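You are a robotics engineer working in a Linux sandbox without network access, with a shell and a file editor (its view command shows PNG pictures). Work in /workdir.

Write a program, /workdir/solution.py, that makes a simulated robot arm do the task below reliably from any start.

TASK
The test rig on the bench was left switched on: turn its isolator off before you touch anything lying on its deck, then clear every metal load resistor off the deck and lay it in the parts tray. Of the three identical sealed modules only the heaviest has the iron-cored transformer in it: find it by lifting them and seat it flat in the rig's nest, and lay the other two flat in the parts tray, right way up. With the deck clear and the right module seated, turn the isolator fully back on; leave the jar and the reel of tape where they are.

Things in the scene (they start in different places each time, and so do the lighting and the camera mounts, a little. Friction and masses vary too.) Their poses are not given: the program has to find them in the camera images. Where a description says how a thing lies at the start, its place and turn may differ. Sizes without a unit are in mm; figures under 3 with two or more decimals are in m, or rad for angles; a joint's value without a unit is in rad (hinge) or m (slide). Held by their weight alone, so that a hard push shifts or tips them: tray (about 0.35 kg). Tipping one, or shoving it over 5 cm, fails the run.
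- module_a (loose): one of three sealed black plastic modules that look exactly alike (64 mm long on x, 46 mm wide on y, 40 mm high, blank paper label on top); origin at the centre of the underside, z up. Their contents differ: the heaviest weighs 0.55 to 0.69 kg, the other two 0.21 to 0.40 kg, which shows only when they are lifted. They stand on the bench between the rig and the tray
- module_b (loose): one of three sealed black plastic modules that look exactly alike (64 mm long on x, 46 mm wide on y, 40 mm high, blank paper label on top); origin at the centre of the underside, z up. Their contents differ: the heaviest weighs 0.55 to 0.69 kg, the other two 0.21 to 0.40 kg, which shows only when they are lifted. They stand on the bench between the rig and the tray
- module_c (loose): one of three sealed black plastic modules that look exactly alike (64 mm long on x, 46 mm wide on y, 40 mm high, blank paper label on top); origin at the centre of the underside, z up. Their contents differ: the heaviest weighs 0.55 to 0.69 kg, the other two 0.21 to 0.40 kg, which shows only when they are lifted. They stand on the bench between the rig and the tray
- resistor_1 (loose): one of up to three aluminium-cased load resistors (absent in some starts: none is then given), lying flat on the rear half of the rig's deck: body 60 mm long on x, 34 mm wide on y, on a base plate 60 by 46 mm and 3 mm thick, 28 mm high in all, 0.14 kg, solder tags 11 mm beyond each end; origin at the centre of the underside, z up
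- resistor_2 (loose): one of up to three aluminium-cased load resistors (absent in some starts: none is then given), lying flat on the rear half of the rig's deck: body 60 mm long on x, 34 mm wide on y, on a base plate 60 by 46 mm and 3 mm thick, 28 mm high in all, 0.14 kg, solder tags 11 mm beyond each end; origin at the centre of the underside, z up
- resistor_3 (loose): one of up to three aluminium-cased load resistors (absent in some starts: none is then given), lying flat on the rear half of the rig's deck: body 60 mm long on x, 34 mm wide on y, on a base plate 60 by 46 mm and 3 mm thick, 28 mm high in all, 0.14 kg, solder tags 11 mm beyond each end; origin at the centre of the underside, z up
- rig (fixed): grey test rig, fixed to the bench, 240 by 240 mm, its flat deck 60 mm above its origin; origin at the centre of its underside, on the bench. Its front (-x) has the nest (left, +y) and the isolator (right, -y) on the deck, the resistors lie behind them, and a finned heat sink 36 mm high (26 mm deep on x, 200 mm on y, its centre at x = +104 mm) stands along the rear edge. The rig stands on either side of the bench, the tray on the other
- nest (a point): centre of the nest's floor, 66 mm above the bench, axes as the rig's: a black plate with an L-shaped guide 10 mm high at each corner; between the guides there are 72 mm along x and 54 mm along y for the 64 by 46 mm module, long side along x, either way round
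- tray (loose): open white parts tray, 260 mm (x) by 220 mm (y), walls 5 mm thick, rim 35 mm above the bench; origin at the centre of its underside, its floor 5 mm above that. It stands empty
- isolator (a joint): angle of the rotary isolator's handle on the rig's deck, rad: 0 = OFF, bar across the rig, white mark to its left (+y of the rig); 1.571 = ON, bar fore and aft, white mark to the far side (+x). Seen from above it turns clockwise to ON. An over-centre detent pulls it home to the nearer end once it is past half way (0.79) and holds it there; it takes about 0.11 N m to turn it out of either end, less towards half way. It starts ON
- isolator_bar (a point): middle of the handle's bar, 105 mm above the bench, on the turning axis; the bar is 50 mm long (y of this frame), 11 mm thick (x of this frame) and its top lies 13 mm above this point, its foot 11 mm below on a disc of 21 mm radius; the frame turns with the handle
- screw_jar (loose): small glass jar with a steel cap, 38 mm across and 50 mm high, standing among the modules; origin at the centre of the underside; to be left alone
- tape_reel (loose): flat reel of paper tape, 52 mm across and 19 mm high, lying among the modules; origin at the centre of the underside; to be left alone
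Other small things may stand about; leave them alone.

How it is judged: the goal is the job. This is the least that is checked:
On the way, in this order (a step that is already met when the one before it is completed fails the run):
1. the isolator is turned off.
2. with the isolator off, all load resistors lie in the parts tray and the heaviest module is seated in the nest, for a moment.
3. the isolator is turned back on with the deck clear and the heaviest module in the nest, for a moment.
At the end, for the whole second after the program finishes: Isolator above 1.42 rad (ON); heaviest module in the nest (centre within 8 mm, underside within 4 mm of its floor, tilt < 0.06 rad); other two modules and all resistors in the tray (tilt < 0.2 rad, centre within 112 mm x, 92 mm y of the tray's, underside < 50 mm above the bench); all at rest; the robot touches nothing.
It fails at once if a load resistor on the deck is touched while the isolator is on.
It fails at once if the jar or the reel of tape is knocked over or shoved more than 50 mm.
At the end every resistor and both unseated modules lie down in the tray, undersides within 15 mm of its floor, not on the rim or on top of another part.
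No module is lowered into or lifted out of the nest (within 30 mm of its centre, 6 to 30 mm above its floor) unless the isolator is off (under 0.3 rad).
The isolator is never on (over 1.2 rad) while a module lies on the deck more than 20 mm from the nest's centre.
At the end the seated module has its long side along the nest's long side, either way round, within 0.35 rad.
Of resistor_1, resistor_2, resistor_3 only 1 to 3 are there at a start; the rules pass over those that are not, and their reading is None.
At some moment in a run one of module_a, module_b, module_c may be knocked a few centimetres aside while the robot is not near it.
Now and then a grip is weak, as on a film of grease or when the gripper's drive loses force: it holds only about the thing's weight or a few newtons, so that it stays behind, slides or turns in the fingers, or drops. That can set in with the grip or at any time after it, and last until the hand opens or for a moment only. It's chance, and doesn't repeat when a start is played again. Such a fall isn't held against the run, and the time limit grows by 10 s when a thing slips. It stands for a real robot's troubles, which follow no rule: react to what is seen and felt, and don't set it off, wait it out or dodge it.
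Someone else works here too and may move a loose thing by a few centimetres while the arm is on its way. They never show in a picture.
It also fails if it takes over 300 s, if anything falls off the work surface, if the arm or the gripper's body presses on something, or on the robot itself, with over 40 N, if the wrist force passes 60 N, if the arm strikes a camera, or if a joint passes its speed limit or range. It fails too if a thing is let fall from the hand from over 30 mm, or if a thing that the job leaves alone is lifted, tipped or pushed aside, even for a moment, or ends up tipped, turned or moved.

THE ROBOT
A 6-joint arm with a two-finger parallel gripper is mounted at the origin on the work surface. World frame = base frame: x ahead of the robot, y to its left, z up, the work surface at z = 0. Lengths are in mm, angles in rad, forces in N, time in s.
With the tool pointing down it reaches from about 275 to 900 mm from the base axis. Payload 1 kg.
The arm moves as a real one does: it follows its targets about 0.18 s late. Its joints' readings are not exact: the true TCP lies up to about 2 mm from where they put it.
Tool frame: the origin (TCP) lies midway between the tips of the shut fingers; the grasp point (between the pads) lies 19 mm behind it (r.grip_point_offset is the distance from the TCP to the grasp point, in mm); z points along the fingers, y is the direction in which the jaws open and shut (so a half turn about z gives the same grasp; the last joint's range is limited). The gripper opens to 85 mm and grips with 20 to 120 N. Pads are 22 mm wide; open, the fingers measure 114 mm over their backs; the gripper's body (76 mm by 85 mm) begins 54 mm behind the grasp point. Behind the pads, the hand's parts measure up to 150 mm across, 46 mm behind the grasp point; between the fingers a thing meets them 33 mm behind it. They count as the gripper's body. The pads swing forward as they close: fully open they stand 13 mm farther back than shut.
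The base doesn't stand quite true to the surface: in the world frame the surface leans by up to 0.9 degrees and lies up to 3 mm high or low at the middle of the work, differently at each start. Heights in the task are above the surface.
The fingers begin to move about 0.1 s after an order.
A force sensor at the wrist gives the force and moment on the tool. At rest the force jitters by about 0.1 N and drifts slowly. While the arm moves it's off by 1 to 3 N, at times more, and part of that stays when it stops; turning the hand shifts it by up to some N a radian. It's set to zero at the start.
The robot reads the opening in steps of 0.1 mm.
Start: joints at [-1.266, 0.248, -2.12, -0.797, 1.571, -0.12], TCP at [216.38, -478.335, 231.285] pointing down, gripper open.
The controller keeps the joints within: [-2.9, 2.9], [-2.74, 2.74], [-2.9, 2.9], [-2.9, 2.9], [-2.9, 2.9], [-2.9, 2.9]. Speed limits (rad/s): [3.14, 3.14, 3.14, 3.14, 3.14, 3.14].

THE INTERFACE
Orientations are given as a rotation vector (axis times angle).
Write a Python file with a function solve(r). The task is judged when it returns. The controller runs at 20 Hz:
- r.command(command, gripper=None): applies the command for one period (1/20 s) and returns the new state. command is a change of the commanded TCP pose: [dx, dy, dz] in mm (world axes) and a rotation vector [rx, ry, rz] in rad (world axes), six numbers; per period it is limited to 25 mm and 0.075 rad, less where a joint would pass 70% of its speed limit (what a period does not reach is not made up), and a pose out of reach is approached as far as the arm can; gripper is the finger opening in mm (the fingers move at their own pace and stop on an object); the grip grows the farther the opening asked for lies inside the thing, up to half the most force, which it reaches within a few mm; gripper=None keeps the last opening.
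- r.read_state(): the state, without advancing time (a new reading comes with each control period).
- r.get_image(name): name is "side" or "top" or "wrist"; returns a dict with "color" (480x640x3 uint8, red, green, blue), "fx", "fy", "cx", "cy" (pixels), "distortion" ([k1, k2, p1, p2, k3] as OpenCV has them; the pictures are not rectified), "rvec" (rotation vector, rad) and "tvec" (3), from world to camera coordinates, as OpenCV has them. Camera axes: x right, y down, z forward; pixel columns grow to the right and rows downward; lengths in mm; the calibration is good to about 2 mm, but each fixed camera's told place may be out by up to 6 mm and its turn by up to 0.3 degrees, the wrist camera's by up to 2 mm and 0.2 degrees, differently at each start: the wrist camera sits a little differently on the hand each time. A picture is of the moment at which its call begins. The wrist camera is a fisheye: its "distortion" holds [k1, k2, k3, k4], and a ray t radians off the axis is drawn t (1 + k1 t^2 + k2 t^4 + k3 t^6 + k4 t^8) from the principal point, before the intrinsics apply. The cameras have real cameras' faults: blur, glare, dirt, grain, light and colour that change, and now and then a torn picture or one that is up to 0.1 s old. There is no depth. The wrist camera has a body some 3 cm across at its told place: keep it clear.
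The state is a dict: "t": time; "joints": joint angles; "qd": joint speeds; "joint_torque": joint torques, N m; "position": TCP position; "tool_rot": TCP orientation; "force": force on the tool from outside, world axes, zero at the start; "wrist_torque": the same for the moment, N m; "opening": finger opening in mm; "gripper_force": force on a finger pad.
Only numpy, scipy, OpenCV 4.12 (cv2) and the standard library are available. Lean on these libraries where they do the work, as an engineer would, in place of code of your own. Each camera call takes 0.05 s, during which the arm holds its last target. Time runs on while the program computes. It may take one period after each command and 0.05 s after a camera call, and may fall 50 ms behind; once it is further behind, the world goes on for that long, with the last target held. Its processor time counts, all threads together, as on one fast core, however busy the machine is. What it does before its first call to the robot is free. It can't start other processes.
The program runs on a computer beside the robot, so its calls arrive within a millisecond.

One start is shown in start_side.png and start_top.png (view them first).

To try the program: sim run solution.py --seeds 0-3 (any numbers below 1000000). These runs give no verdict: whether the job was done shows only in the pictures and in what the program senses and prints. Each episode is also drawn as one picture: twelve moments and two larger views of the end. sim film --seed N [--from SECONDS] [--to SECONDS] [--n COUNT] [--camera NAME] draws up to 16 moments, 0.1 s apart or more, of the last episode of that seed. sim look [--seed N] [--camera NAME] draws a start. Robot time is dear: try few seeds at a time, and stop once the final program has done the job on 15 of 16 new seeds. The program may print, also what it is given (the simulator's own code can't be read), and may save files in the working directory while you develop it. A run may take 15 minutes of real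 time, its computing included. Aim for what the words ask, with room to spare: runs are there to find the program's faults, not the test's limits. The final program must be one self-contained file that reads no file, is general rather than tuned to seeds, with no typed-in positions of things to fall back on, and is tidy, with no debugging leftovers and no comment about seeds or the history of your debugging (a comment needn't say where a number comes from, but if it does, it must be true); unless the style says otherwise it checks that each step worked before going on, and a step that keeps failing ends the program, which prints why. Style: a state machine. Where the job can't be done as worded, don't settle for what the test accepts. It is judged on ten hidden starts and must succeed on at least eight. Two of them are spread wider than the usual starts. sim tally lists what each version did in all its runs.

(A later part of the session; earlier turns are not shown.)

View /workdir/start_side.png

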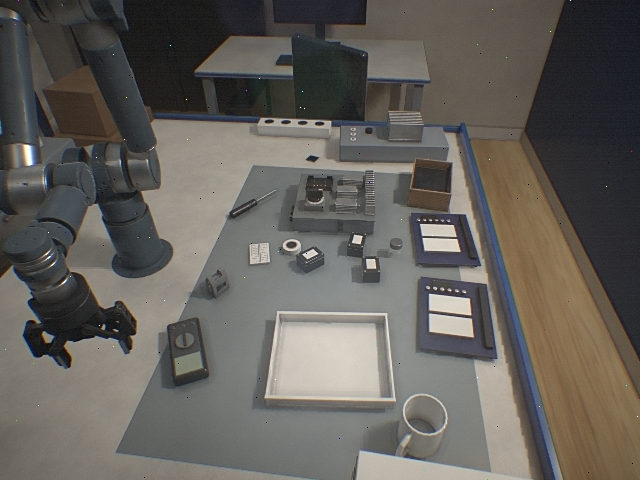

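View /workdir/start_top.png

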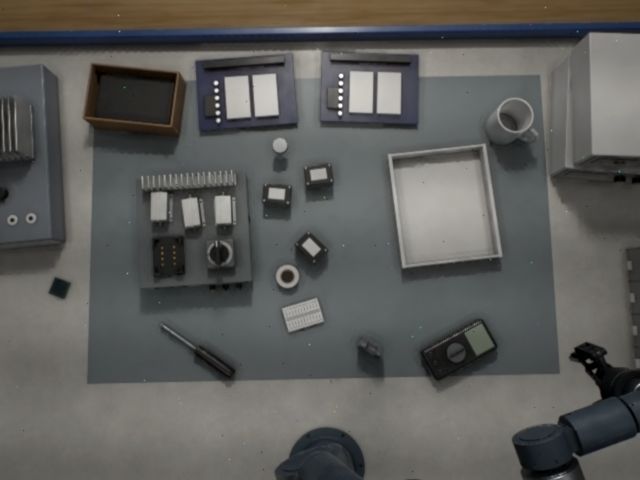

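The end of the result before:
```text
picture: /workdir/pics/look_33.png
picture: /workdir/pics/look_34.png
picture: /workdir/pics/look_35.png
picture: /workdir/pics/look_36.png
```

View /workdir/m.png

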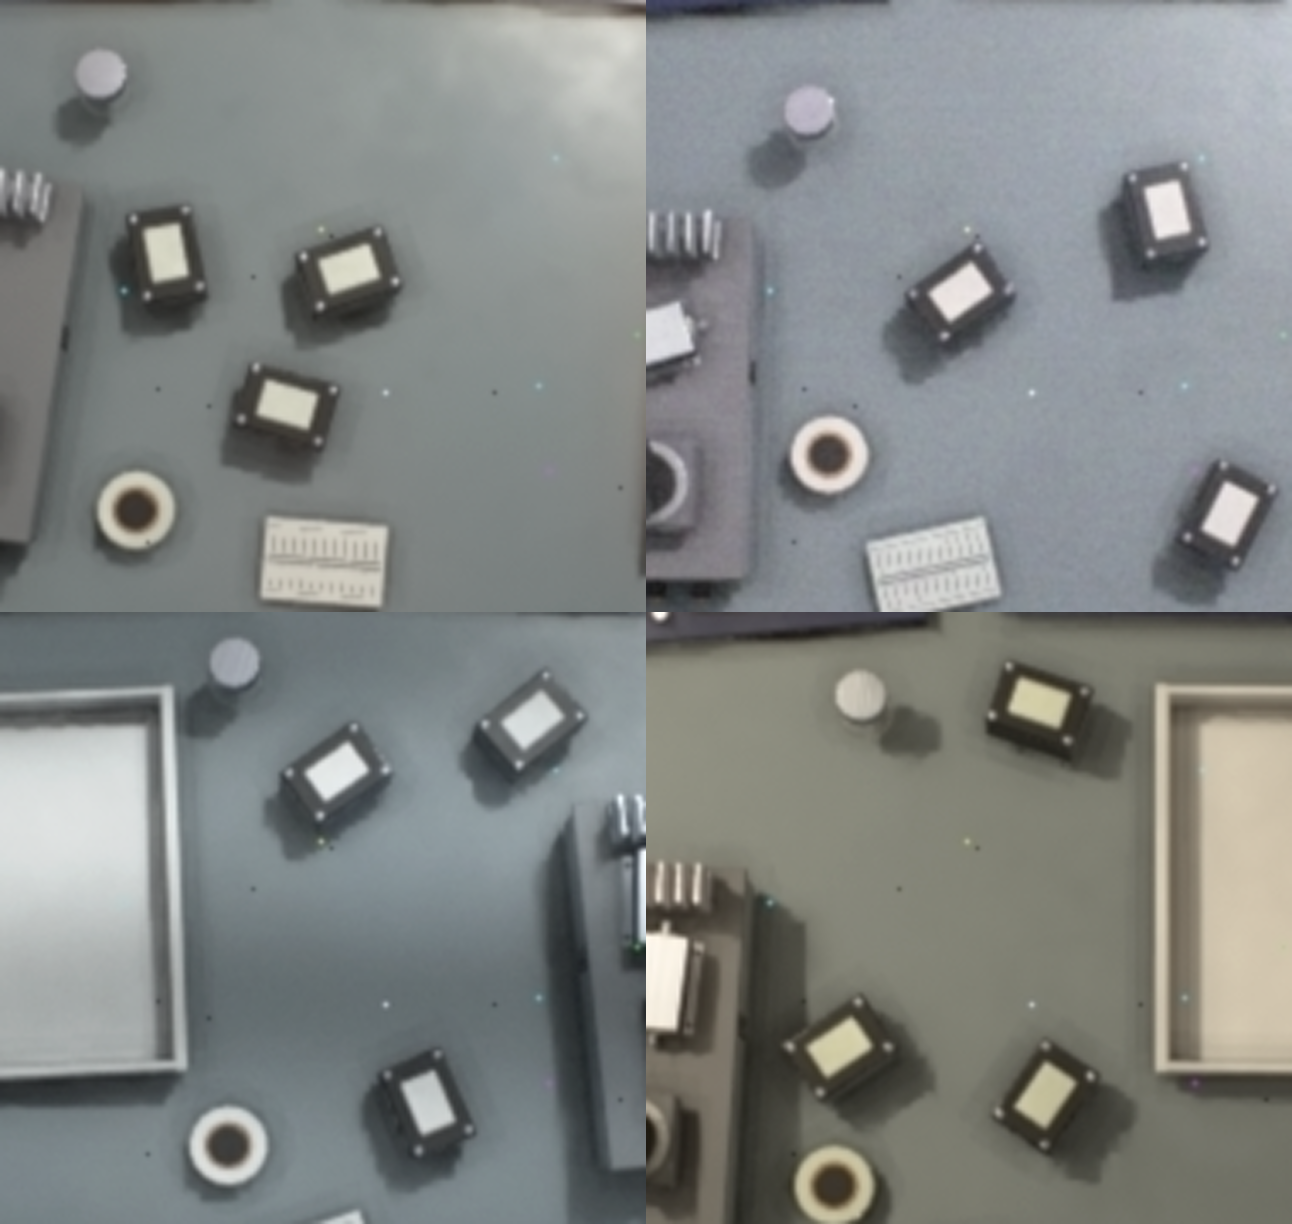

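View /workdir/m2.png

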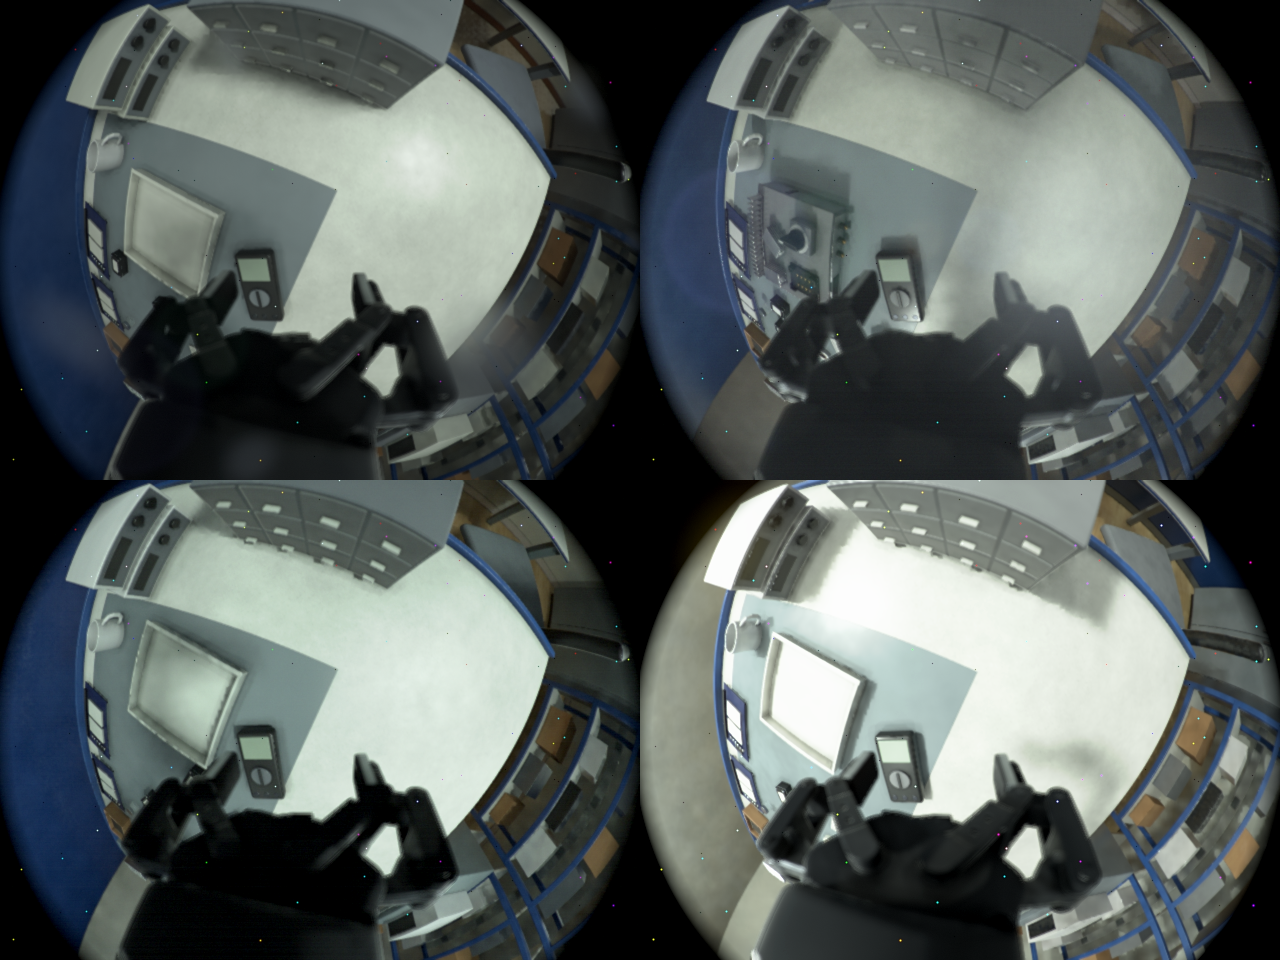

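```bash
cd /workdir; cat > part_head.py <<'E'
"""Switch the test rig off, clear its deck, seat the heaviest module, and switch it on again.

The top camera finds the rig and the tray roughly. Everything else is measured by fitting edge models to
wrist pictures, and contact and weight come from the wrist force sensor. The job itself is the state
machine in class Job. Units: mm, rad, N, s.
"""
from collections import Counter
from dataclasses import dataclass, field
from enum import Enum, auto
from itertools import product

import cv2
import numpy as np
from scipy.ndimage import gaussian_filter1d
from scipy.optimize import linear_sum_assignment
from scipy.spatial.transform import Rotation

# The rig, in its own frame, and the tray.
DECK = 60
NEST_AT, NEST_FLOOR, NEST_PLATE = (-55, 55), 66, (84, 66)
ISOLATOR_AT, RING_Z, BAR_TOP = (-60, -60), 86, 118
OFF, ON = 0.0, np.pi / 2
TRAY_FLOOR, TRAY_RIM = 5, 35

# The robot.
PERIOD = 0.05
OPEN = 85
CAMERA_IN_TOOL = np.array([77.0, 21.0, 0.0])    # nominal; only used to choose viewpoints
WRIST_RANGE = 2.7       # how far the last joint is used, either way
GRIP_HEIGHT = 8         # of the TCP above a part's underside

# Vision.
FAINT_EDGE = 0.008      # relative change of brightness per mm that only just counts as an edge
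SLIDE, SLIDE_AND_RISE, ANY_WAY = (0, 1, 5), (0, 1, 2, 5), range(6)
HALF_TURN = np.arange(0, np.pi, 0.09)

TIME_LIMIT = 290
MAX_TRIES = 5


E
python3 - <<'E'
s=open('part_vision.py').read()
s=s.replace("rectangle(260, 220, 35,","rectangle(260, 220, TRAY_RIM,").replace("rectangle(250, 210, 35,","rectangle(250, 210, TRAY_RIM,")
s=s.replace('''LABEL = rectangle(38, 26, 40, BRIGHT, piece=6)
MODULE = np.vstack([LABEL, rectangle(64, 46, 40, DARK, piece=14)])
RESISTOR = rectangle(60, 34, 28, EITHER, piece=8)
''','''MODULE_TOP = np.vstack([rectangle(38, 26, 40, BRIGHT, piece=5), rectangle(64, 46, 40, DARK, piece=20)])
RESISTOR_TOP = rectangle(60, 34, 28, EITHER, piece=8)
''')
s=s.replace('''        return (cv2.remap(self.grey, pixels, None, cv2.INTER_CUBIC, borderMode=cv2.BORDER_REPLICATE),
                cv2.remap(self.visible, pixels, None, cv2.INTER_NEAREST) > 0)''','''        steep = self.centre[2] - points[..., 2] > np.linalg.norm((points - self.centre)[..., :2], axis=-1)
        return (cv2.remap(self.grey, pixels, None, cv2.INTER_CUBIC, borderMode=cv2.BORDER_REPLICATE),
                steep & (cv2.remap(self.visible, pixels, None, cv2.INTER_NEAREST) > 0))''')
s=s.replace('''def handle_angle(''','''def locate(model, views, guess, reach, swing, calibrate=False):
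    """Finds a model near a rough guess, height included, from views taken at different places."""
    yaws = guess.yaw + np.arange(-swing, swing + 0.01, 0.03)
    _, pose = max((search(model, views, guess.p + [0, 0, dz], reach, yaws, 2.0)[0] for dz in (-8, -4, 0, 4, 8)),
                  key=lambda found: found[0])
    return refine(model, views, pose, SLIDE_AND_RISE, calibrate=calibrate)


def handle_angle(''')
s=s.replace('''def wrist_mask(gap):
    """The part of the wrist picture that is clear of the hand; gap: the view between open, empty fingers too."""
    mask = cv2.circle(np.zeros((480, 640), np.uint8), (320, 235), 260, 1, -1)
    mask[264 if gap else 222:] = 0
    if gap:
        mask[260:326, 246:350] = 1
    return mask
''','''def wrist_mask(last_row, between_fingers):
    """The part of the wrist picture above last_row, with or without the view between the fingers."""
    mask = cv2.circle(np.zeros((480, 640), np.uint8), (320, 235), 260, 1, -1)
    mask[last_row:] = 0
    mask[last_row:326, 246:350] = between_fingers
    return mask


PAST_OPEN_HAND, PAST_HELD_PART = wrist_mask(264, True), wrist_mask(222, False)
''')
open('part_vision.py','w').write(s)
E
cat > part_job.py <<'E'
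# ---------------------------------------------------------------- the arm

class Blocked(Exception):
    """The hand met something where it expected free space."""


class Dropped(Exception):
    """The part is no longer between the fingers."""


class GiveUp(Exception):
    """The job cannot be finished."""


def wrist_angle(pose):
    """Roughly the last joint's angle (negated), and the first joint's, for a downward tool pose."""
    base = np.arctan2(pose.p[1], pose.p[0]) - np.arcsin(63 / np.hypot(*pose.p[:2]))
    return wrap(pose.yaw - base), base


def unwound_yaw(pose):
    """The tool's yaw on the branch that the last joint can reach."""
    return sum(wrist_angle(pose))


class Arm:
    """Smooth, force-guarded Cartesian motion, the gripper and the cameras."""

    def __init__(self, robot):
        self.robot = robot
        self.state = robot.read_state()
        self.target = self.pose
        self.held_width = None
        self.camera_offset = np.zeros(3)

    @property
    def pose(self):
        return Pose(self.state["position"], turn(self.state["tool_rot"]))

    def step(self, target=None, opening=None):
        target = self.target if target is None else target
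        change = np.concatenate([target.p - self.target.p, rotvec_of(target.R @ self.target.R.T)])
        self.state = self.robot.command(change, opening)
        self.target = target
        if self.held_width is not None and self.state["opening"] < self.held_width - 6:
            self.held_width = None
            raise Dropped

    def mean_force(self, periods):
        readings = []
        for _ in range(periods):
            self.step()
            readings.append(self.state["force"])
        return np.mean(readings, axis=0)

    def settle(self, watch=lambda: None):
        for count in range(24):
            before = self.state["position"]
            self.step()
            watch()
            if (count >= 4 and np.linalg.norm(self.state["position"] - before) < 0.12
                    and np.abs(self.state["qd"]).max() < 0.02):
                return

    def halt(self):
        """Takes back the motion that the lagging arm has not made yet."""
        here = self.pose
        for _ in range(5):
            shift, spin = here.p - self.target.p, rotvec_of(here.R @ self.target.R.T)
            share = min(1, 20 / (np.linalg.norm(shift) + 1e-9), 0.06 / (np.linalg.norm(spin) + 1e-9))
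            self.step(Pose(self.target.p + share * shift, turn(share * spin) @ self.target.R))

    def follow(self, path, goal, speed, limit=18.0, spin=1.1, settle=True):
        """Moves the TCP along a polyline while turning to the goal's axes; raises Blocked at a force over limit."""
        start, rest_force = self.target, self.state["force"]
        swing = unwound_yaw(goal) - unwound_yaw(start)
        lean = rotvec_of(turn([0, 0, -swing]) @ goal.R @ start.R.T)
        along = np.append(0, np.cumsum(np.linalg.norm(np.diff(path, axis=0), axis=1) + 1e-9))
        cruise = np.hypot(along[-1] / speed, np.hypot(swing, np.linalg.norm(lean)) / spin)
        rates = np.convolve(np.ones(int(cruise / PERIOD) + 1), np.hanning(11)[1:-1])
        excess = [0.0]

        def watch():
            excess.append(np.linalg.norm(self.state["force"] - rest_force) / limit)
            if min(excess[-2:]) > 1 or excess[-1] > 2:
                self.halt()
                raise Blocked

        for s in np.cumsum(rates) / rates.sum():
            self.step(Pose([np.interp(s * along[-1], along, axis) for axis in np.transpose(path)],
                           turn([0, 0, s * swing]) @ turn(s * lean) @ start.R))
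            watch()
        if settle:
            self.settle(watch)

    def move(self, goal, speed=200, **options):
        self.follow([self.target.p, goal.p], goal, speed, **options)

    def trim(self):
        """At rest in free space: removes any standing error between the target and the measured pose."""
        goal, here = self.target, self.pose
        if np.linalg.norm(goal.p - here.p) > 1.0 or np.linalg.norm(rotvec_of(goal.R @ here.R.T)) > 0.006:
            self.target = here
            self.move(goal)

    def lower(self, goal, slow_from):
        """Lowers a held part until it touches down or is 4 mm past the goal; returns the height above the goal."""
        if self.target.p[2] > goal.p[2] + slow_from + 1:
            try:
                self.move(goal.at_height(goal.p[2] + slow_from), 60, limit=7)
            except Blocked:
                return self.pose.p[2] - goal.p[2]
        free = self.mean_force(4)[2]
        while self.target.p[2] > goal.p[2] - 6:
            self.step(self.target.at_height(self.target.p[2] - 12 * PERIOD))
            if self.state["force"][2] - free > 4:
                break
        self.halt()
        return self.pose.p[2] - goal.p[2]

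    def fingers(self, opening):
        """Orders an opening and waits until the fingers have stopped; returns where."""
        self.held_width = None
        history = []
        while len(history) < 6 or (len(history) < 50 and np.ptp(history[-3:]) > 0.25):
            self.step(opening=opening)
            history.append(self.state["opening"])
        return history[-1]

    def look(self, visible=PAST_OPEN_HAND):
        shots = [self.robot.get_image("wrist") for _ in range(3)]
        return View(shots, self.pose, visible).correct(self.camera_offset)

    def look_from_top(self):
        return View([self.robot.get_image("top") for _ in range(3)])


# ---------------------------------------------------------------- the scene

@dataclass(eq=False)
class Kind:
    name: str
    model: np.ndarray
    length: float       # over all, solder tags included
    width: float        # over all, base plate included
    height: float
    grips: tuple        # (turn of the tool from the part's x axis, width between the pads)
    min_score: float


MODULE = Kind("module", MODULE_TOP, 64, 46, 40, ((0.0, 46), (np.pi / 2, 64)), 0.62)
RESISTOR = Kind("resistor", RESISTOR_TOP, 82, 46, 28, ((0.0, 34),), 0.58)


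@dataclass(eq=False)
class Part:
    kind: Kind
    pose: Pose
    weights: list = field(default_factory=list)

    @property
    def weight(self):
        return np.median(self.weights)

    def solids(self):
        if self.kind is MODULE:
            return [Solid(self.pose, 64, 46, 40)]
        return [Solid(self.pose, 60, 34, 28), Solid(self.pose, 60, 46, 3), Solid(self.pose, 82, 8, 18)]


@dataclass
class Solid:
    """An upright box, with its sides pushed out by radius (so that a cylinder is one too)."""
    pose: Pose
    length: float
    width: float
    height: float
    radius: float = 0.0
    avoid: float = 0.0      # how much it matters not to carry a part over it

    @property
    def top(self):
        return self.pose.p[2] + self.height

    def gap(self, points):
        """Horizontal distance of points from the outline, negative inside."""
        local = (np.asarray(points)[..., :2] - self.pose.p[:2]) @ turn([0, 0, self.pose.yaw])[:2, :2]
        over = np.abs(local) - [self.length / 2, self.width / 2]
        return np.linalg.norm(np.maximum(over, 0), axis=-1) + np.minimum(over.max(axis=-1), 0) - self.radius


def clearance(points, solids):
    """The least room between points (last two axes) and solids, sideways or above."""
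    room = [np.maximum(solid.gap(points), 2 * (points[..., 2] - solid.top)).min(axis=-1) for solid in solids]
    return np.min(room, axis=0)


def finger_points(opening):
    """Points on the outline of both fingers, in the tool frame."""
    outline = ((0, 0, 11), (0, 7, 11), (0, 14.5, 11), (22, 14.5, 13), (33, 23, 14), (45, 32, 14))
    set_back = 57.2 - np.sqrt(57.5 ** 2 - (opening / 2 - 5.7) ** 2)
    return np.array([[across * half, side * (opening / 2 + out), -up - set_back]
                     for up, out, half in outline for side in (-1, 1) for across in (-1, -0.5, 0, 0.5, 1)])


@dataclass
class Grasp:
    tool: Pose
    width: float
    opening: float
    room: float


class Scene:
    """What is known of the bench and the things on it, and the planning that follows from it."""

    def __init__(self, rig, tray):
        self.rig, self.tray = rig, tray
        self.parts, self.bystanders = [], []
        self.plane = np.zeros(3)

    # ---- surfaces

    def fit_bench(self, points):
        points = np.array(points)
        terms = np.column_stack([np.ones(len(points)), points[:, 0] - 550, points[:, 1]])
        self.plane = np.linalg.solve(terms.T @ terms + np.diag([0, 5000, 5000]), terms.T @ points[:, 2])

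    def bench(self, p):
        return self.plane @ [1, p[0] - 550, p[1]]

    @property
    def nest(self):
        return self.rig @ Pose.flat(*NEST_AT, NEST_FLOOR)

    @property
    def rig_body(self):
        return Solid(self.rig, 240, 240, DECK)

    @property
    def tray_body(self):
        return Solid(self.tray, 260, 220, TRAY_RIM)

    def surface(self, p):
        """The height of what a part with its centre at p would stand on."""
        if np.linalg.norm(p[:2] - self.nest.p[:2]) < 25:
            return self.nest.p[2]
        if self.rig_body.gap(p) < 0:
            return self.bench(p) + DECK
        return self.bench(p) + (TRAY_FLOOR if self.tray_body.gap(p) < 0 else 0)

    def rig_fittings(self):
        def on_rig(x, y):
            return self.rig @ Pose.flat(x, y, 0)
        guides = [Solid(on_rig(NEST_AT[0] + x, NEST_AT[1] + y), 19, 19, NEST_FLOOR + 10)
                  for x in (-32, 32) for y in (-23, 23)]
        return guides + [Solid(on_rig(104, 0), 26, 200, DECK + 36), Solid(on_rig(*NEST_AT), *NEST_PLATE, NEST_FLOOR),
                         Solid(on_rig(*ISOLATOR_AT), 56, 56, RING_Z),
                         Solid(on_rig(*ISOLATOR_AT), 0, 0, BAR_TOP, 26, avoid=1)]

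    def solids(self, without=None):
        walls = [Solid(self.tray @ Pose.flat(x, y, 0), length, width, TRAY_RIM) for x, y, length, width in
                 ((127.5, 0, 5, 220), (-127.5, 0, 5, 220), (0, 107.5, 260, 5), (0, -107.5, 260, 5))]
        parts = [solid for part in self.parts if part is not without for solid in part.solids()]
        return [self.rig_body] + self.rig_fittings() + walls + self.bystanders + parts

    # ---- where the parts are

    def of_kind(self, kind):
        return [part for part in self.parts if part.kind is kind]

    def in_tray(self, part):
        x, y, z = self.tray.inverse().apply(part.pose.p)
        return abs(x) < 106 and abs(y) < 86 and z < TRAY_FLOOR + 9 and part.pose.tilt < 0.14

    def in_nest(self, part):
        offset = np.abs(self.nest.inverse().apply(part.pose.p))
        return (np.all(offset < [6, 6, 3]) and part.pose.tilt < 0.09
                and abs(wrap(part.pose.yaw - self.rig.yaw, np.pi)) < 0.2)

    def detect(self, kind, views, centre, reach, free=SLIDE):
        """Poses of the parts of one kind that the views show within reach of centre."""
        others = [solid for part in self.parts if part.kind is not kind for solid in part.solids()]
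        on_deck = self.rig_body.gap(centre) < 0

        def allowed(points):
            clear = [solid.gap(points) > 5 for solid in others + self.rig_fittings()[-2:] + self.bystanders]
            return np.all(clear, axis=0) & (self.rig_body.gap(points) * (-1 if on_deck else 1) > -15)

        poses = []
        start = [centre[0], centre[1], self.surface(centre)]
        for score, pose in search(kind.model, views, start, reach, HALF_TURN, count=3, allowed=allowed):
            if score > kind.min_score:
                pose, support = refine(kind.model, views, pose.at_height(self.surface(pose.p)), free)
                if support > 0.5:
                    poses.append(pose)
        return poses

    def update(self, kind, poses):
        """Gives each pose to the part it most likely belongs to; returns the parts that got one."""
        parts = self.of_kind(kind)
        if not poses or not parts:
            return []
        cost = np.sqrt([[part.pose.distance(pose) for pose in poses] for part in parts])
        matched = [(parts[i], poses[j]) for i, j in zip(*linear_sum_assignment(cost))]
        for part, pose in matched:
            part.pose = pose
        return [part for part, _ in matched]

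    # ---- planning

    def plan_grasp(self, part):
        """The grasp with most room round the fingers; near the middle and across the width if that is free."""
        solids = [solid for solid in self.solids(without=part) if solid.top > part.pose.p[2] + 4]
        options = []
        for (angle, width), shift, play in product(part.kind.grips, (0, -5, 5, -10, 10, -15, 15), (9, 7, 5, 3.5)):
            flat = Pose.flat(*part.pose.p, part.pose.yaw + angle)
            tool = flat @ Pose.down(shift, 0, GRIP_HEIGHT)
            opening = width + 2 * play
            room = min(play, clearance(tool.apply(finger_points(opening)), solids))
            merit = min(room, 7) + 0.05 * room - 0.12 * abs(shift) - (2 if angle else 0)
            options.append((merit, Grasp(tool, width, opening, room)))
        return max(options, key=lambda option: option[0])[1]

    def plan_tray_spot(self, part, tool_in_part, opening, refused):
        """A place in the tray, in its frame, with room for the part and for the opening fingers."""
        row = -50 if part.kind is RESISTOR else 50
        spots = [Pose.flat(x, y, TRAY_FLOOR, np.pi / 2) for y in (row, -row)
                 for x in ((0, -72, 72) if part.kind is RESISTOR else (-52, 52))]
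        spots += [Pose.flat(x, y, TRAY_FLOOR, yaw) for x, y, yaw in
                  product(range(-90, 91, 10), range(-70, 71, 10), (0, np.pi / 2))]
        spots = [spot for spot in spots if all(spot.distance(other) > 30 for other in refused)]
        body = rectangle(part.kind.length + 2, part.kind.width + 2, 0, EITHER)[:, :3]
        points = np.vstack([body, [0, 0, 0], tool_in_part.apply(finger_points(opening))])
        room = clearance(np.array([(self.tray @ spot).apply(points) for spot in spots]), self.solids(without=part))
        return spots[np.minimum(room, 8).argmax()]

    def plan_route(self, start, end, carried=None, hang=0.0):
        """A curve of TCP positions that clears everything; a carried part stays low and off the loose things."""
        s = np.linspace(0, 1, 41)[:, None]
        line = start[:2] + s * (end[:2] - start[:2])
        solids = self.solids(without=carried)
        if carried is not None and np.linalg.norm(end[:2] - start[:2]) > 100:
            side = (end - start)[[1, 0]] * [-1, 1] / np.linalg.norm(end[:2] - start[:2])
            curves = np.array([line + 3 * s * (1 - s) * ((1 - s) * a + s * b) * side
                               for a, b in product(range(-240, 241, 40), repeat=2)])
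            radius = np.linalg.norm(curves, axis=-1)
            cost = (np.linalg.norm(np.diff(curves, axis=1), axis=-1).sum(axis=1)
                    + 2 * np.maximum(np.abs(radius - 570) - 170, 0).sum(axis=1))
            for solid in solids:
                weight = solid.avoid or 0.4 * (solid.height == MODULE.height)
                cost += 2 * weight * np.maximum(60 - solid.gap(curves), 0).sum(axis=1)
            line = curves[cost.argmin()]
        floor = np.array([self.bench(p) + 62 for p in line])
        for solid in solids:
            floor = np.where(solid.gap(line) < 65, np.maximum(floor, solid.top + 20), floor)
        apart = np.linalg.norm(line[:, None] - line, axis=-1)
        heights = (floor + hang - 0.6 * np.maximum(apart - 15, 0)).max(axis=1)
        if carried is None:
            heights = np.maximum(heights, start[2] + s[:, 0] * (end[2] - start[2]))
        return np.column_stack([line, gaussian_filter1d(heights, 1.0, mode="nearest")])


# ---------------------------------------------------------------- the job

class State(Enum):
    FIND_FIXTURES = auto()
    SURVEY = auto()
    SWITCH_OFF = auto()
    CHOOSE = auto()
    APPROACH = auto()
    GRIP = auto()
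    WEIGH = auto()
    PUT_BACK = auto()
    LAY_IN_TRAY = auto()
    SEAT = auto()
    CHECK_PLACED = auto()
    SEARCH = auto()
    INSPECT = auto()
    SWITCH_ON = auto()
    DONE = auto()


class Job:
    """The state machine. Each State has a method of the same name, which returns the next State."""

    def __init__(self, robot):
        self.arm = Arm(robot)
        self.scene = None
        self.top_offset = np.zeros(3)   # what brings the top camera into line with the wrist camera
        self.tries = Counter()
        self.part = None                # the part in work
        self.grasp = None
        self.in_hand = None             # its pose in the tool frame
        self.empty_force = 0.0

    def run(self):
        state = State.FIND_FIXTURES
        while state is not State.DONE:
            if self.arm.state["t"] > TIME_LIMIT:
                raise GiveUp(f"out of time in {state.name}")
            try:
                state = getattr(self, state.name.lower())()
            except Dropped:
                self.setback(f"the {self.part.kind.name} left the fingers", self.part)
                self.part.pose = self.level(self.arm.pose @ self.in_hand)
                self.arm.halt()
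                self.let_go(self.grasp.opening)
                state = State.SEARCH
            except Blocked:
                self.setback(f"the hand met something in {state.name}")
                self.rise(self.arm.target.p[2] + 30)
                if self.arm.held_width is None:
                    self.arm.fingers(OPEN)
                    state = state if self.part is None else State.SEARCH

    def setback(self, why, subject=None):
        """Notes a step that did not work, and ends the job if it keeps happening."""
        print(f"{self.arm.state['t']:.1f} s: {why}")
        self.tries[why, subject] += 1
        if self.tries[why, subject] >= MAX_TRIES:
            raise GiveUp(f"{why}, {MAX_TRIES} times")

    # ---- motions

    def level(self, pose):
        """The pose set down flat on whatever is under it."""
        return Pose.flat(*pose.p[:2], self.scene.surface(pose.p), pose.yaw)

    def rise(self, z, **options):
        if z > self.arm.target.p[2]:
            self.arm.move(self.arm.target.at_height(z), **options)

    def easiest(self, tools, swing=0.0):
        """Of equivalent tool poses, the one with least wrist travel that leaves room for a further swing."""
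        def effort(tool):
            angle = wrist_angle(tool)[0]
            strain = max(abs(angle), abs(angle + swing)) > WRIST_RANGE
            return strain, abs(angle - wrist_angle(self.arm.target)[0]) + 0.5 * abs(angle)
        return min(tools, key=effort)

    def either_way(self, tool, swing=0.0):
        return self.easiest([tool, tool @ Pose.flat(0, 0, 0, np.pi)], swing)

    def travel(self, goal):
        """Takes the hand, and what it holds, over everything to the goal, or to a safe height above it."""
        holding = self.arm.held_width is not None
        route = self.scene.plan_route(self.arm.target.p, goal.p, self.part if holding else None,
                                      self.in_hand.p[2] if holding else 0.0)
        self.rise(route[0, 2] - 4, speed=150, settle=False)
        self.arm.follow(np.vstack([self.arm.target.p, route[2:]]), goal, 230 if holding else 350)
        self.arm.trim()

    def view_from(self, frame, x, y, height, yaw=0.0):
        """A wrist view with the camera above (x, y) of a frame and the TCP at a height above the bench."""
        camera = Pose.flat(*frame.p[:2], self.scene.bench(frame.p), frame.yaw) @ Pose.down(x, y, height, yaw)
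        tool = camera @ Pose(-CAMERA_IN_TOOL, np.eye(3))
        if np.hypot(*tool.p[:2]) < 300:
            tool.p[:2] *= 300 / np.hypot(*tool.p[:2])
        self.travel(tool)
        return self.arm.look()

    def let_go(self, opening):
        """Opens the fingers just enough, rises clear of the surroundings and opens them fully."""
        self.arm.fingers(opening)
        above = self.scene.plan_route(self.arm.target.p, self.arm.target.p)[0, 2]
        self.rise(max(above, self.part.pose.p[2] + self.part.kind.height + 40), limit=25)
        self.arm.fingers(OPEN)

    # ---- looking

    def tray_views(self):
        tray = self.scene.tray
        return [self.view_from(Pose.flat(*tray.p), 20, y, 150) for y in self.nearer_first(tray, 55)]

    def deck_views(self):
        rig = self.scene.rig
        side = np.sign(rig.p[1])
        return [self.view_from(rig, 35, -20 * side, 150, side * np.pi / 2),
                self.view_from(rig, 65, 0, 150), self.view_from(rig, -25, 55, 150),
                self.view_from(rig, *ISOLATOR_AT, 150)]

    def nearer_first(self, frame, y):
        return (y, -y) if self.arm.target.p[1] > frame.p[1] else (-y, y)

    def resistors_on_deck(self, views):
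        return self.scene.detect(RESISTOR, views, self.scene.rig.apply([30, 0, 0]), (85, 125), SLIDE_AND_RISE)

    def follow_tray(self, wrist_view):
        """Finds the tray again; if it was moved, its contents go with it. Returns whether it was."""
        scene = self.scene
        views = [self.arm.look_from_top().correct(self.top_offset), wrist_view]
        _, as_before = refine(TRAY, views, scene.tray)
        _, guess = search(TRAY_COARSE, views, scene.tray.p, 70, scene.tray.yaw + np.arange(-0.3, 0.31, 0.03), 3.0)[0]
        pose, support = refine(TRAY, views, guess, reach=5)
        if pose.distance(scene.tray) + 100 * abs(pose.yaw - scene.tray.yaw) < 5 or support < as_before + 0.1:
            return False
        for part in scene.parts:
            if part is not self.part and scene.in_tray(part):
                part.pose = pose @ scene.tray.inverse() @ part.pose
        scene.tray = pose
        return True

    def measure_in_hand(self):
        """The held module's pose in the tool frame, or None if it cannot be made out."""
        view = self.arm.look()
        fits = [refine(MODULE_TOP, [view], view.tool @ Pose([0, 0, slid], np.eye(3)) @ self.in_hand, ANY_WAY, 5)
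                for slid in (0, 8, 16, 24)]
        pose, support = max(fits, key=lambda fit: fit[1])
        return view.tool.inverse() @ pose if support > 0.55 else None

    # ---- which module goes where

    def to_weigh(self):
        """The modules whose weight is not known well enough to name the heaviest."""
        modules = self.scene.of_kind(MODULE)
        unknown = [module for module in modules if not module.weights]
        if unknown:
            return unknown
        best = max(module.weight for module in modules)
        close = [module for module in modules if module.weight > best - 0.9]
        return [module for module in close if len(module.weights) < 3] if len(close) > 1 else []

    def heaviest(self):
        return max(self.scene.of_kind(MODULE), key=lambda module: module.weight)

    def is_home(self, part):
        seated = part.kind is MODULE and part is self.heaviest()
        return self.scene.in_nest(part) if seated else self.scene.in_tray(part)

    # ---- states

    def find_fixtures(self):
        top = [self.arm.look_from_top()]
        rig_score, rig = search(RIG_COARSE, top, (550, 0, 0), (200, 480), np.arange(-0.9, 0.91, 0.06), 3.0)[0]
        tray_score, tray = search(TRAY_COARSE, top, (550, -300 * np.sign(rig.p[1]), 0), (200, 220),
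                                  np.arange(-0.7, 0.71, 0.035), 4.0)[0]
        if rig_score < 0.55 or tray_score < 0.45:
            self.setback("the top camera does not show the rig and the tray")
            return State.FIND_FIXTURES
        self.scene = Scene(rig, tray)
        return State.SURVEY

    def survey(self):
        scene = self.scene
        top = self.arm.look_from_top()
        middle = Pose.flat(570, (scene.rig.p[1] + scene.tray.p[1]) / 2, 0)

        def middle_views():
            return [self.view_from(middle, x, y, 140) for x, y in zip((-70, 100), self.nearer_first(middle, 40))]

        rounds = [self.tray_views, middle_views, self.deck_views]
        order = 1 if scene.rig.p[1] > 0 else -1
        of_tray, of_middle, of_deck = [take() for take in rounds[::order]][::order]

        rig, rig_support = locate(RIG_FINE, of_deck, scene.rig, 24, 0.12, calibrate=True)
        offset = of_deck[0].tool.R.T @ (of_deck[0].centre - of_deck[0].told)
        views = [view.correct(offset) for view in of_tray + of_middle + of_deck]
        tray, _ = locate(TRAY_COARSE, of_tray, scene.tray, 30, 0.09)
        tray, tray_support = refine(TRAY, of_tray, tray, SLIDE_AND_RISE, 5)
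        if rig_support < 0.4 or tray_support < 0.3 or np.linalg.norm(offset) > 6:
            self.setback("the wrist camera does not confirm the rig and the tray")
            return State.FIND_FIXTURES
        self.arm.camera_offset, scene.rig, scene.tray = offset, rig, tray
        self.top_offset = tray.p - locate(TRAY_COARSE, [top], tray, 24, 0.03)[0].p
        footings = [rig.apply([*NEST_AT, 0]), rig.apply([*ISOLATOR_AT, 0]), tray.p]
        scene.fit_bench(footings)

        centre = np.array([*middle.p[:2], scene.bench(middle.p)])
        reach = 230, abs(rig.p[1] - tray.p[1]) / 2 - 70
        modules = scene.detect(MODULE, views, centre, reach, SLIDE_AND_RISE)
        resistors = self.resistors_on_deck(of_deck)
        if len(modules) < 3 or not resistors:
            self.setback(f"only {len(modules)} modules and {len(resistors)} resistors were found")
            return State.FIND_FIXTURES
        scene.parts = [Part(MODULE, pose) for pose in modules] + [Part(RESISTOR, pose) for pose in resistors]
        scene.fit_bench(footings + [pose.p for pose in modules] + [pose.p - [0, 0, DECK] for pose in resistors])

        for model, radius, height in ((REEL, 26, 19), (JAR, 19, 50)):
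            taken = scene.solids() + [scene.tray_body]
            _, pose = search(model, views, centre, np.add(reach, 60), [0], 2.0, allowed=lambda points: np.all(
                [solid.gap(points) > 12 for solid in taken], axis=0))[0]
            scene.bystanders.append(Solid(pose, 0, 0, height, radius + 2, avoid=2))
        return State.SWITCH_OFF

    def turn_isolator(self, wanted):
        """Looks at the handle and turns it until it is seen at the wanted angle."""
        arm, rig = self.arm, self.scene.rig
        turned = False
        while True:
            angle, contrast = handle_angle(self.view_from(rig, *ISOLATOR_AT, 150), rig)
            if contrast < 1.2:
                self.setback("the isolator's mark cannot be seen")
                continue
            if abs(angle - wanted) < 0.15:
                return
            if turned:
                self.setback("the isolator did not turn")
            angle = min((OFF, ON, angle), key=lambda end: abs(end - angle) + 0.2 * (end == angle))
            swing = angle - wanted
            grip = self.either_way(rig @ Pose.down(*ISOLATOR_AT, BAR_TOP - 16, ON - angle), swing)
            arm.step(opening=36)
            self.travel(grip.at_height(grip.p[2] + 36))
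            arm.move(grip, 50, limit=10)
            arm.fingers(13)     # a loose fork: it turns the bar without straining against its axis
            try:
                arm.move(grip @ Pose.flat(0, 0, 0, -swing), limit=30, spin=0.9)
            finally:
                arm.fingers(36)
            self.rise(grip.p[2] + 40)
            arm.fingers(OPEN)
            turned = True

    def switch_off(self):
        self.turn_isolator(OFF)
        return State.CHOOSE

    def choose(self):
        scene = self.scene
        waiting = ([part for part in scene.of_kind(RESISTOR) if not scene.in_tray(part)] or self.to_weigh()
                   or [part for part in scene.of_kind(MODULE) if part is not self.heaviest() and not self.is_home(part)]
                   or [part for part in scene.of_kind(MODULE) if not self.is_home(part)])
        if not waiting:
            self.part = None
            return State.INSPECT
        self.part = max(waiting, key=lambda part: min(scene.plan_grasp(part).room, 7)
                        - 0.002 * part.pose.distance(self.arm.target))
        return State.APPROACH

    def approach(self):
        """Hovers over the part and looks again, until it is where the hand expects it."""
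        scene, part = self.scene, self.part
        expected = self.either_way(scene.plan_grasp(part).tool)
        self.travel(expected.at_height(part.pose.p[2] + part.kind.height + 40))
        if part not in scene.update(part.kind, scene.detect(part.kind, [self.arm.look()], part.pose.p, 90)):
            return State.SEARCH
        self.grasp = scene.plan_grasp(part)
        self.grasp.tool = self.either_way(self.grasp.tool)
        if self.grasp.tool.distance(expected) > 12 or abs(wrap(self.grasp.tool.yaw - expected.yaw)) > 0.3:
            self.setback(f"the {part.kind.name} is not where it was", part)
            return State.APPROACH
        return State.GRIP

    def grip(self):
        arm, part, grasp = self.arm, self.part, self.grasp
        arm.step(opening=grasp.opening)
        arm.move(grasp.tool.at_height(arm.target.p[2]))
        arm.fingers(grasp.opening)
        arm.move(grasp.tool.at_height(part.pose.p[2] + part.kind.height + 8), 120, limit=10, settle=False)
        arm.move(grasp.tool, 45, limit=7)
        self.empty_force = arm.mean_force(8 if part.kind is MODULE else 1)[2]
        width = arm.fingers(grasp.width - 12)
        if abs(width - grasp.width) > 4:
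            self.setback(f"the fingers did not close on the {part.kind.name}", part)
            self.let_go(grasp.opening)
            return State.SEARCH
        arm.held_width = grasp.width
        self.in_hand = grasp.tool.inverse() @ part.pose
        return State.WEIGH if part.kind is MODULE else State.LAY_IN_TRAY

    def weigh(self):
        """Lifts the module a little, checks that it came along, and reads its weight."""
        arm, part = self.arm, self.part
        before = self.measure_in_hand()
        self.rise(arm.target.p[2] + 16, speed=40)
        arm.mean_force(4)
        weight = self.empty_force - arm.mean_force(10)[2]
        after = self.measure_in_hand()
        if before is None or after is None or np.linalg.norm(after.p - before.p) > 4 or weight < 1:
            self.setback("the module did not come up with the fingers", part)
            return State.PUT_BACK
        part.weights.append(weight)
        if self.to_weigh():
            return State.PUT_BACK
        if part is not self.heaviest():
            return State.LAY_IN_TRAY
        occupied = any(other is not part and other.pose.distance(self.scene.nest) < 70 for other in self.scene.parts)
        return State.PUT_BACK if occupied else State.SEAT

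    def put_back(self):
        self.arm.lower(self.grasp.tool, 5)
        self.let_go(self.grasp.opening)
        return State.CHOOSE

    def tool_for(self, place):
        """The tool pose that puts the held part at a place, either way round."""
        return self.easiest([place @ Pose.flat(0, 0, 0, yaw) @ self.in_hand.inverse() for yaw in (0, np.pi)])

    def allow_for_slip(self):
        """Measures how the module now lies in the hand; small tilts are within the measurement's own error."""
        seen = self.measure_in_hand()
        if seen is not None:
            leaning = seen.tilt > 0.07
            top = np.array([0, 0, MODULE.height])
            axes = seen.R if leaning else self.in_hand.R
            self.in_hand = Pose(seen.apply(top) - axes @ top, axes)

    def lay_in_tray(self):
        arm, scene, part = self.arm, self.scene, self.part
        opening, refused = self.grasp.width + 10, []
        while True:
            spot = scene.plan_tray_spot(part, self.in_hand.inverse(), opening, refused)
            self.travel(self.tool_for(scene.tray @ spot))
            if self.follow_tray(arm.look(PAST_HELD_PART)):
                self.setback("the tray is not where it was")
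                continue
            if part.kind is MODULE:
                self.allow_for_slip()
            place = self.level(scene.tray @ spot)
            tool = self.tool_for(place)
            arm.move(tool.at_height(arm.target.p[2]))
            if arm.lower(tool, 7) < 20:
                break
            self.setback("something is in the way in the tray", part)
            refused.append(spot)
        part.pose = place
        self.let_go(opening)
        return State.CHECK_PLACED

    def seat(self):
        arm, nest = self.arm, self.scene.nest
        self.travel(self.tool_for(nest))
        for x, y in ((0, 0), (3, 0), (-3, 0), (0, 3), (0, -3)):
            self.allow_for_slip()
            tool = self.tool_for(nest @ Pose.flat(x, y, 0))
            arm.move(tool.at_height(arm.target.p[2]))
            arm.trim()
            if arm.lower(tool, 16) < 5:
                break
            self.setback("the module stops on the nest's guides")
            self.rise(tool.p[2] + 22)
        self.part.pose = nest
        self.let_go(self.grasp.width + 12)
        return State.CHECK_PLACED

    def check_placed(self):
        scene, part = self.scene, self.part
        found = scene.update(part.kind, scene.detect(part.kind, [self.arm.look()], part.pose.p, 30))
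        return State.CHOOSE if part in found and self.is_home(part) else State.SEARCH

    def search(self):
        """Looks for the part from several sides, on the deck and on the bench."""
        scene, part = self.scene, self.part
        self.setback(f"looking for the {part.kind.name}", part)
        here = Pose.flat(*part.pose.p)
        height = 150 if scene.rig_body.gap(here.p) < 100 else 110
        views = [self.view_from(here, x, y, height) for x, y in ((-45, 0), (25, 55), (25, -55))]
        poses = scene.detect(part.kind, views, here.p, 120, ANY_WAY)
        return State.CHOOSE if part in scene.update(part.kind, poses) else State.SEARCH

    def inspect(self):
        """Checks the tray and the deck afresh before the rig is switched on."""
        scene = self.scene
        views = self.tray_views()
        self.follow_tray(views[-1])
        seen = [part for kind in (MODULE, RESISTOR)
                for part in scene.update(kind, scene.detect(kind, views, scene.tray.p, 125, SLIDE_AND_RISE))]
        views = self.deck_views()
        seen += scene.update(MODULE, scene.detect(MODULE, views, scene.nest.p, 40, ANY_WAY))
        scene.parts += [Part(RESISTOR, pose) for pose in self.resistors_on_deck(views)]
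        if not all(self.is_home(part) for part in scene.parts):
            self.setback("the last check found a part out of place")
            return State.CHOOSE
        self.part = next((part for part in scene.of_kind(MODULE) if part not in seen), None)
        return State.SWITCH_ON if self.part is None else State.SEARCH

    def switch_on(self):
        self.turn_isolator(ON)
        return State.DONE


def solve(r):
    job = Job(r)
    try:
        job.run()
        print(f"Done after {job.arm.state['t']:.0f} s.")
    except GiveUp as reason:
        print(f"Stopped: {reason}.")
E
cat > part_dev.py <<'E'

# ======== development hooks
import pickle, time, traceback, os
np.set_printoptions(precision=2,suppress=True,linewidth=200)
def _fmt(p): return f"({p.p[0]:.1f},{p.p[1]:.1f},{p.p[2]:.1f} y{p.yaw:.2f} t{p.tilt:.2f})"
LOG=[]; TXT=[]; SHOTS=[]; STATES=[]
def dbg(*a): TXT.append(' '.join(str(x) for x in a))
_print=print
def print(*a): dbg('!!',*a); _print(*a)
_NAMES={id(v):k for k,v in list(globals().items()) if isinstance(v,np.ndarray)}
_search=search
def search(m,*a,**k):
    f=_search(m,*a,**k); dbg('    search',_NAMES.get(id(m)),[f"{s:.2f}{_fmt(p)}" for s,p in f]); return f
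_refine=refine
def refine(m,*a,**k):
    p,q=_refine(m,*a,**k); dbg('    refine',_NAMES.get(id(m)),_fmt(p),f"{q:.2f}"); return p,q
_ha=handle_angle
def handle_angle(*a):
    f=_ha(*a); dbg('    handle',np.array(f)); _print(f'handle {f[0]:.2f} c{f[1]:.1f}'); return f
def _wrap(cls,n,after):
    f=getattr(cls,n)
    def g(self,*a,**k):
        v=f(self,*a,**k); after(self,v); return v
    setattr(cls,n,g)
_wrap(Arm,'lower',lambda s,v:dbg('    lower',round(v,1)))
_wrap(Job,'measure_in_hand',lambda s,v:dbg('    inhand',v and _fmt(v),'was',_fmt(s.in_hand)))
def _state(n):
    f=getattr(Job,n)
    def g(self):
        dbg(f"{self.arm.state['t']:.1f} {n}", (self.part.kind.name+_fmt(self.part.pose)) if self.part else '', f"room {self.grasp.room:.1f} op {self.grasp.opening} w {self.grasp.width}" if n=='grip' else '')
        STATES.append((self.arm.state['t'],n))
        if n=='grip' and self.grasp.room<4: _print('tight',round(self.grasp.room,1))
        v=f(self)
        if n=='survey' : dbg('   offset',self.arm.camera_offset,'top',self.top_offset,'plane',self.scene.plane*[1,100,100])
        if n=='weigh': dbg('   weights',np.array(self.part.weights))
        return v
    setattr(Job,n,g)
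for _s in State:
    if _s is not State.DONE: _state(_s.name.lower())
class Rec:
    def __init__(s,r): s.r=r
    def read_state(s): return s.r.read_state()
    def command(s,c,g=None):
        st=s.r.command(c,g); LOG.append((st,np.array(c),g)); return st
    def get_image(s,n):
        im=s.r.get_image(n); SHOTS.append((n,LOG[-1][0] if LOG else s.r.read_state(),im)); return im
def solve(r):
    job=Job(Rec(r))
    try:
        job.run(); _print('done',job.arm.state['t'])
    except GiveUp as e: _print('GIVEUP',e)
    except Exception: _print(traceback.format_exc())
    finally:
        tag=f"{abs(int(SHOTS[0][2]['tvec'][0]*100))}"
        if job.scene: _print('tag',tag,'res',len(job.scene.of_kind(RESISTOR)),'weights',[np.round(p.weights,2).tolist() for p in job.scene.of_kind(MODULE)])
        open(f'data/{tag}.txt','w').write('\n'.join(TXT)+'\n')
        pickle.dump((LOG,SHOTS,STATES),open(f'data/{tag}.pk','wb'))
E
cat > build.sh <<'E'
cat part_head.py part_vision.py part_job.py > solution.py; cat solution.py part_dev.py > dev.py
E
sh build.sh; df -h . | tail -1; time sim run dev.py --seeds 2; cat data/334.txt
```

```text
/dev/vda        252G  2.3G   79G   3% /
seed 2: stopped at 71.48 s: the program stopped with an error, or used up its computing time (71.48 s, 1.83 s of it while the program computed)
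  peaks (forces smoothed over 0.04 s; joint_speed as a share of its limit): {'wrist_N': 22.5, 'joint_speed': 0.38}; upsets: ['tray was moved 19 mm at 2.3 s', 'module_c knocked at 58.8 s']
  printed:
    Traceback (most recent call last):
      File "/workdir/dev.py", line 1150, in solve
        pickle.dump((LOG,SHOTS,STATES),open(f'data/{tag}.pk','wb'))
        ~~~~~~~~~~~^^^^^^^^^^^^^^^^^^^^^^^^^^^^^^^^^^^^^^^^^^^^^^^^
    OSError: [Errno 27] File too large
    handle 1.60 c2.1
    handle -0.06 c2.0
    38.3 s: the tray is not where it was
    51.7 s: the fingers did not close on the resistor
    54.0 s: looking for the resistor
    59.1 s: looking for the resistor
    63.2 s: looking for the resistor
    67.3 s: looking for the resistor
    71.3 s: looking for the resistor
    GIVEUP looking for the resistor, 5 times
    tag 334 res 2 weights [[], [], []]
seed 2 drawn, picture: /workdir/pics/film_6_2.png
1 run
0.0 find_fixtures  
    search RIG_COARSE ['0.79(499.0,291.0,0.0 y-0.12 t0.00)']
    search TRAY_COARSE ['0.95(546.0,-284.0,0.0 y-0.14 t0.00)']
0.0 survey  
    search RIG_FINE ['0.41(489.0,291.0,-8.0 y-0.09 t0.00)']
    search RIG_FINE ['0.58(491.0,291.0,-4.0 y-0.09 t0.00)']
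    search RIG_FINE ['0.66(493.0,291.0,0.0 y-0.09 t0.00)']
    search RIG_FINE ['0.68(493.0,289.0,4.0 y-0.12 t0.00)']
    search RIG_FINE ['0.58(493.0,289.0,8.0 y-0.12 t0.00)']
    refine RIG_FINE (494.1,289.3,3.7 y-0.11 t0.00) 0.80
    search TRAY_COARSE ['0.38(530.0,-268.0,-8.0 y-0.14 t0.00)']
    search TRAY_COARSE ['0.78(556.0,-296.0,-4.0 y-0.14 t0.00)']
    search TRAY_COARSE ['0.95(556.0,-296.0,0.0 y-0.14 t0.00)']
    search TRAY_COARSE ['0.93(556.0,-296.0,4.0 y-0.14 t0.00)']
    search TRAY_COARSE ['0.67(554.0,-296.0,8.0 y-0.14 t0.00)']
    refine TRAY_COARSE (555.6,-293.9,-2.6 y-0.13 t0.00) 0.79
    refine TRAY (555.7,-293.9,-2.2 y-0.13 t0.00) 0.60
    search TRAY_COARSE ['0.83(547.7,-285.9,-10.2 y-0.13 t0.00)']
    search TRAY_COARSE ['0.94(545.7,-285.9,-6.2 y-0.13 t0.00)']
    search TRAY_COARSE ['0.92(545.7,-285.9,-2.2 y-0.13 t0.00)']
    search TRAY_COARSE ['0.98(543.7,-283.9,1.8 y-0.13 t0.00)']
    search TRAY_COARSE ['0.98(545.7,-283.9,5.8 y-0.13 t0.00)']
    refine TRAY_COARSE (544.4,-281.4,2.5 y-0.13 t0.00) 0.76
    search MODULE_TOP ['0.80(633.0,-47.5,0.4 y1.53 t0.00)', '0.79(546.0,-98.5,0.4 y0.63 t0.00)', '0.75(457.5,11.0,0.4 y2.43 t0.00)']
    refine MODULE_TOP (632.5,-47.8,-0.0 y1.56 t0.00) 0.63
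    refine MODULE_TOP (546.3,-99.6,0.2 y0.65 t0.00) 0.63
    refine MODULE_TOP (459.3,11.0,1.8 y2.48 t0.00) 0.60
    search RESISTOR_TOP ['0.91(535.9,359.4,63.1 y3.06 t0.00)', '0.89(523.9,260.4,63.1 y2.70 t0.00)', '0.42(595.9,356.4,63.1 y3.06 t0.00)']
    refine RESISTOR_TOP (536.6,358.1,64.0 y3.11 t0.00) 0.83
    refine RESISTOR_TOP (522.8,261.1,63.1 y2.73 t0.00) 0.94
    search REEL ['0.98(432.0,109.5,0.4 y0.00 t0.00)']
    search JAR ['0.53(664.0,91.5,0.4 y0.00 t0.00)']
   offset [ 1.99 -0.07  0.  ] top [ 11.21 -12.56  -4.71] plane [ 0.79 -0.48  0.85]
16.3 switch_off  
    handle [1.6  2.15]
    handle [-0.06  2.01]
28.2 choose  
28.2 approach resistor(522.8,261.1,63.1 y2.73 t0.00) 
    search RESISTOR_TOP ['0.91(521.3,261.1,63.1 y2.70 t0.00)', '0.76(588.8,207.1,63.1 y1.44 t0.00)', '0.58(594.8,253.6,63.1 y1.44 t0.00)']
    refine RESISTOR_TOP (522.2,260.6,63.1 y2.74 t0.00) 0.86
    refine RESISTOR_TOP (587.9,207.0,62.4 y1.45 t0.00) 0.67
29.8 grip resistor(522.2,260.6,63.1 y2.74 t0.00) room 9.0 op 52 w 34
33.5 lay_in_tray resistor(522.2,260.6,63.1 y2.74 t0.00) 
    refine TRAY (558.4,-296.7,-2.2 y-0.13 t0.00) 0.18
    search TRAY_COARSE ['0.74(573.7,-302.9,-2.2 y-0.13 t0.00)']
    refine TRAY (572.2,-302.7,-2.2 y-0.14 t0.00) 0.48
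!! 38.3 s: the tray is not where it was
    refine TRAY (572.2,-302.8,-2.2 y-0.14 t0.00) 0.49
    search TRAY_COARSE ['0.76(572.2,-302.7,-2.2 y-0.14 t0.00)']
    refine TRAY (572.2,-302.8,-2.2 y-0.14 t0.00) 0.49
    lower 2.7
45.1 check_placed resistor(565.4,-352.3,2.7 y1.44 t0.00) 
    search RESISTOR_TOP ['0.80(568.4,-352.3,2.7 y1.44 t0.00)', '0.24(595.4,-379.3,2.7 y1.44 t0.00)', '0.19(544.4,-382.3,2.7 y2.88 t0.00)']
    refine RESISTOR_TOP (568.0,-352.5,2.7 y1.43 t0.00) 0.91
45.1 choose resistor(568.0,-352.5,2.7 y1.43 t0.00) 
45.1 approach resistor(587.9,207.0,62.4 y1.45 t0.00) 
    search RESISTOR_TOP ['0.68(592.4,252.0,62.4 y1.44 t0.00)', '0.63(586.4,201.0,62.4 y1.44 t0.00)', '0.46(535.4,175.5,62.4 y3.06 t0.00)']
    refine RESISTOR_TOP (591.1,253.1,62.7 y1.42 t0.00) 0.53
    refine RESISTOR_TOP (585.5,201.2,62.3 y1.47 t0.00) 0.83
47.9 grip resistor(585.5,201.2,62.3 y1.47 t0.00) room 9.0 op 52 w 34
!! 51.7 s: the fingers did not close on the resistor
54.0 search resistor(585.5,201.2,62.3 y1.47 t0.00) 
!! 54.0 s: looking for the resistor
    search RESISTOR_TOP ['0.55(533.0,321.2,62.3 y3.06 t0.00)', '0.51(602.0,313.7,62.3 y1.44 t0.00)', '0.47(597.5,262.7,62.3 y1.44 t0.00)']
59.1 search resistor(585.5,201.2,62.3 y1.47 t0.00) 
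!! 59.1 s: looking for the resistor
    search RESISTOR_TOP ['0.54(533.0,321.2,62.3 y3.06 t0.00)', '0.51(600.5,307.7,62.3 y1.53 t0.00)', '0.47(597.5,262.7,62.3 y1.44 t0.00)']
63.2 search resistor(585.5,201.2,62.3 y1.47 t0.00) 
!! 63.2 s: looking for the resistor
    search RESISTOR_TOP ['0.55(533.0,321.2,62.3 y3.06 t0.00)', '0.50(600.5,307.7,62.3 y1.53 t0.00)', '0.48(594.5,265.7,62.3 y1.44 t0.00)']
67.3 search resistor(585.5,201.2,62.3 y1.47 t0.00) 
!! 67.3 s: looking for the resistor
    search RESISTOR_TOP ['0.55(533.0,321.2,62.3 y3.06 t0.00)', '0.51(600.5,313.7,62.3 y1.44 t0.00)', '0.47(594.5,265.7,62.3 y1.44 t0.00)']
71.3 search resistor(585.5,201.2,62.3 y1.47 t0.00) 
!! 71.3 s: looking for the resistor

real	3m46.639s
user	0m0.068s
sys	0m0.017s
```

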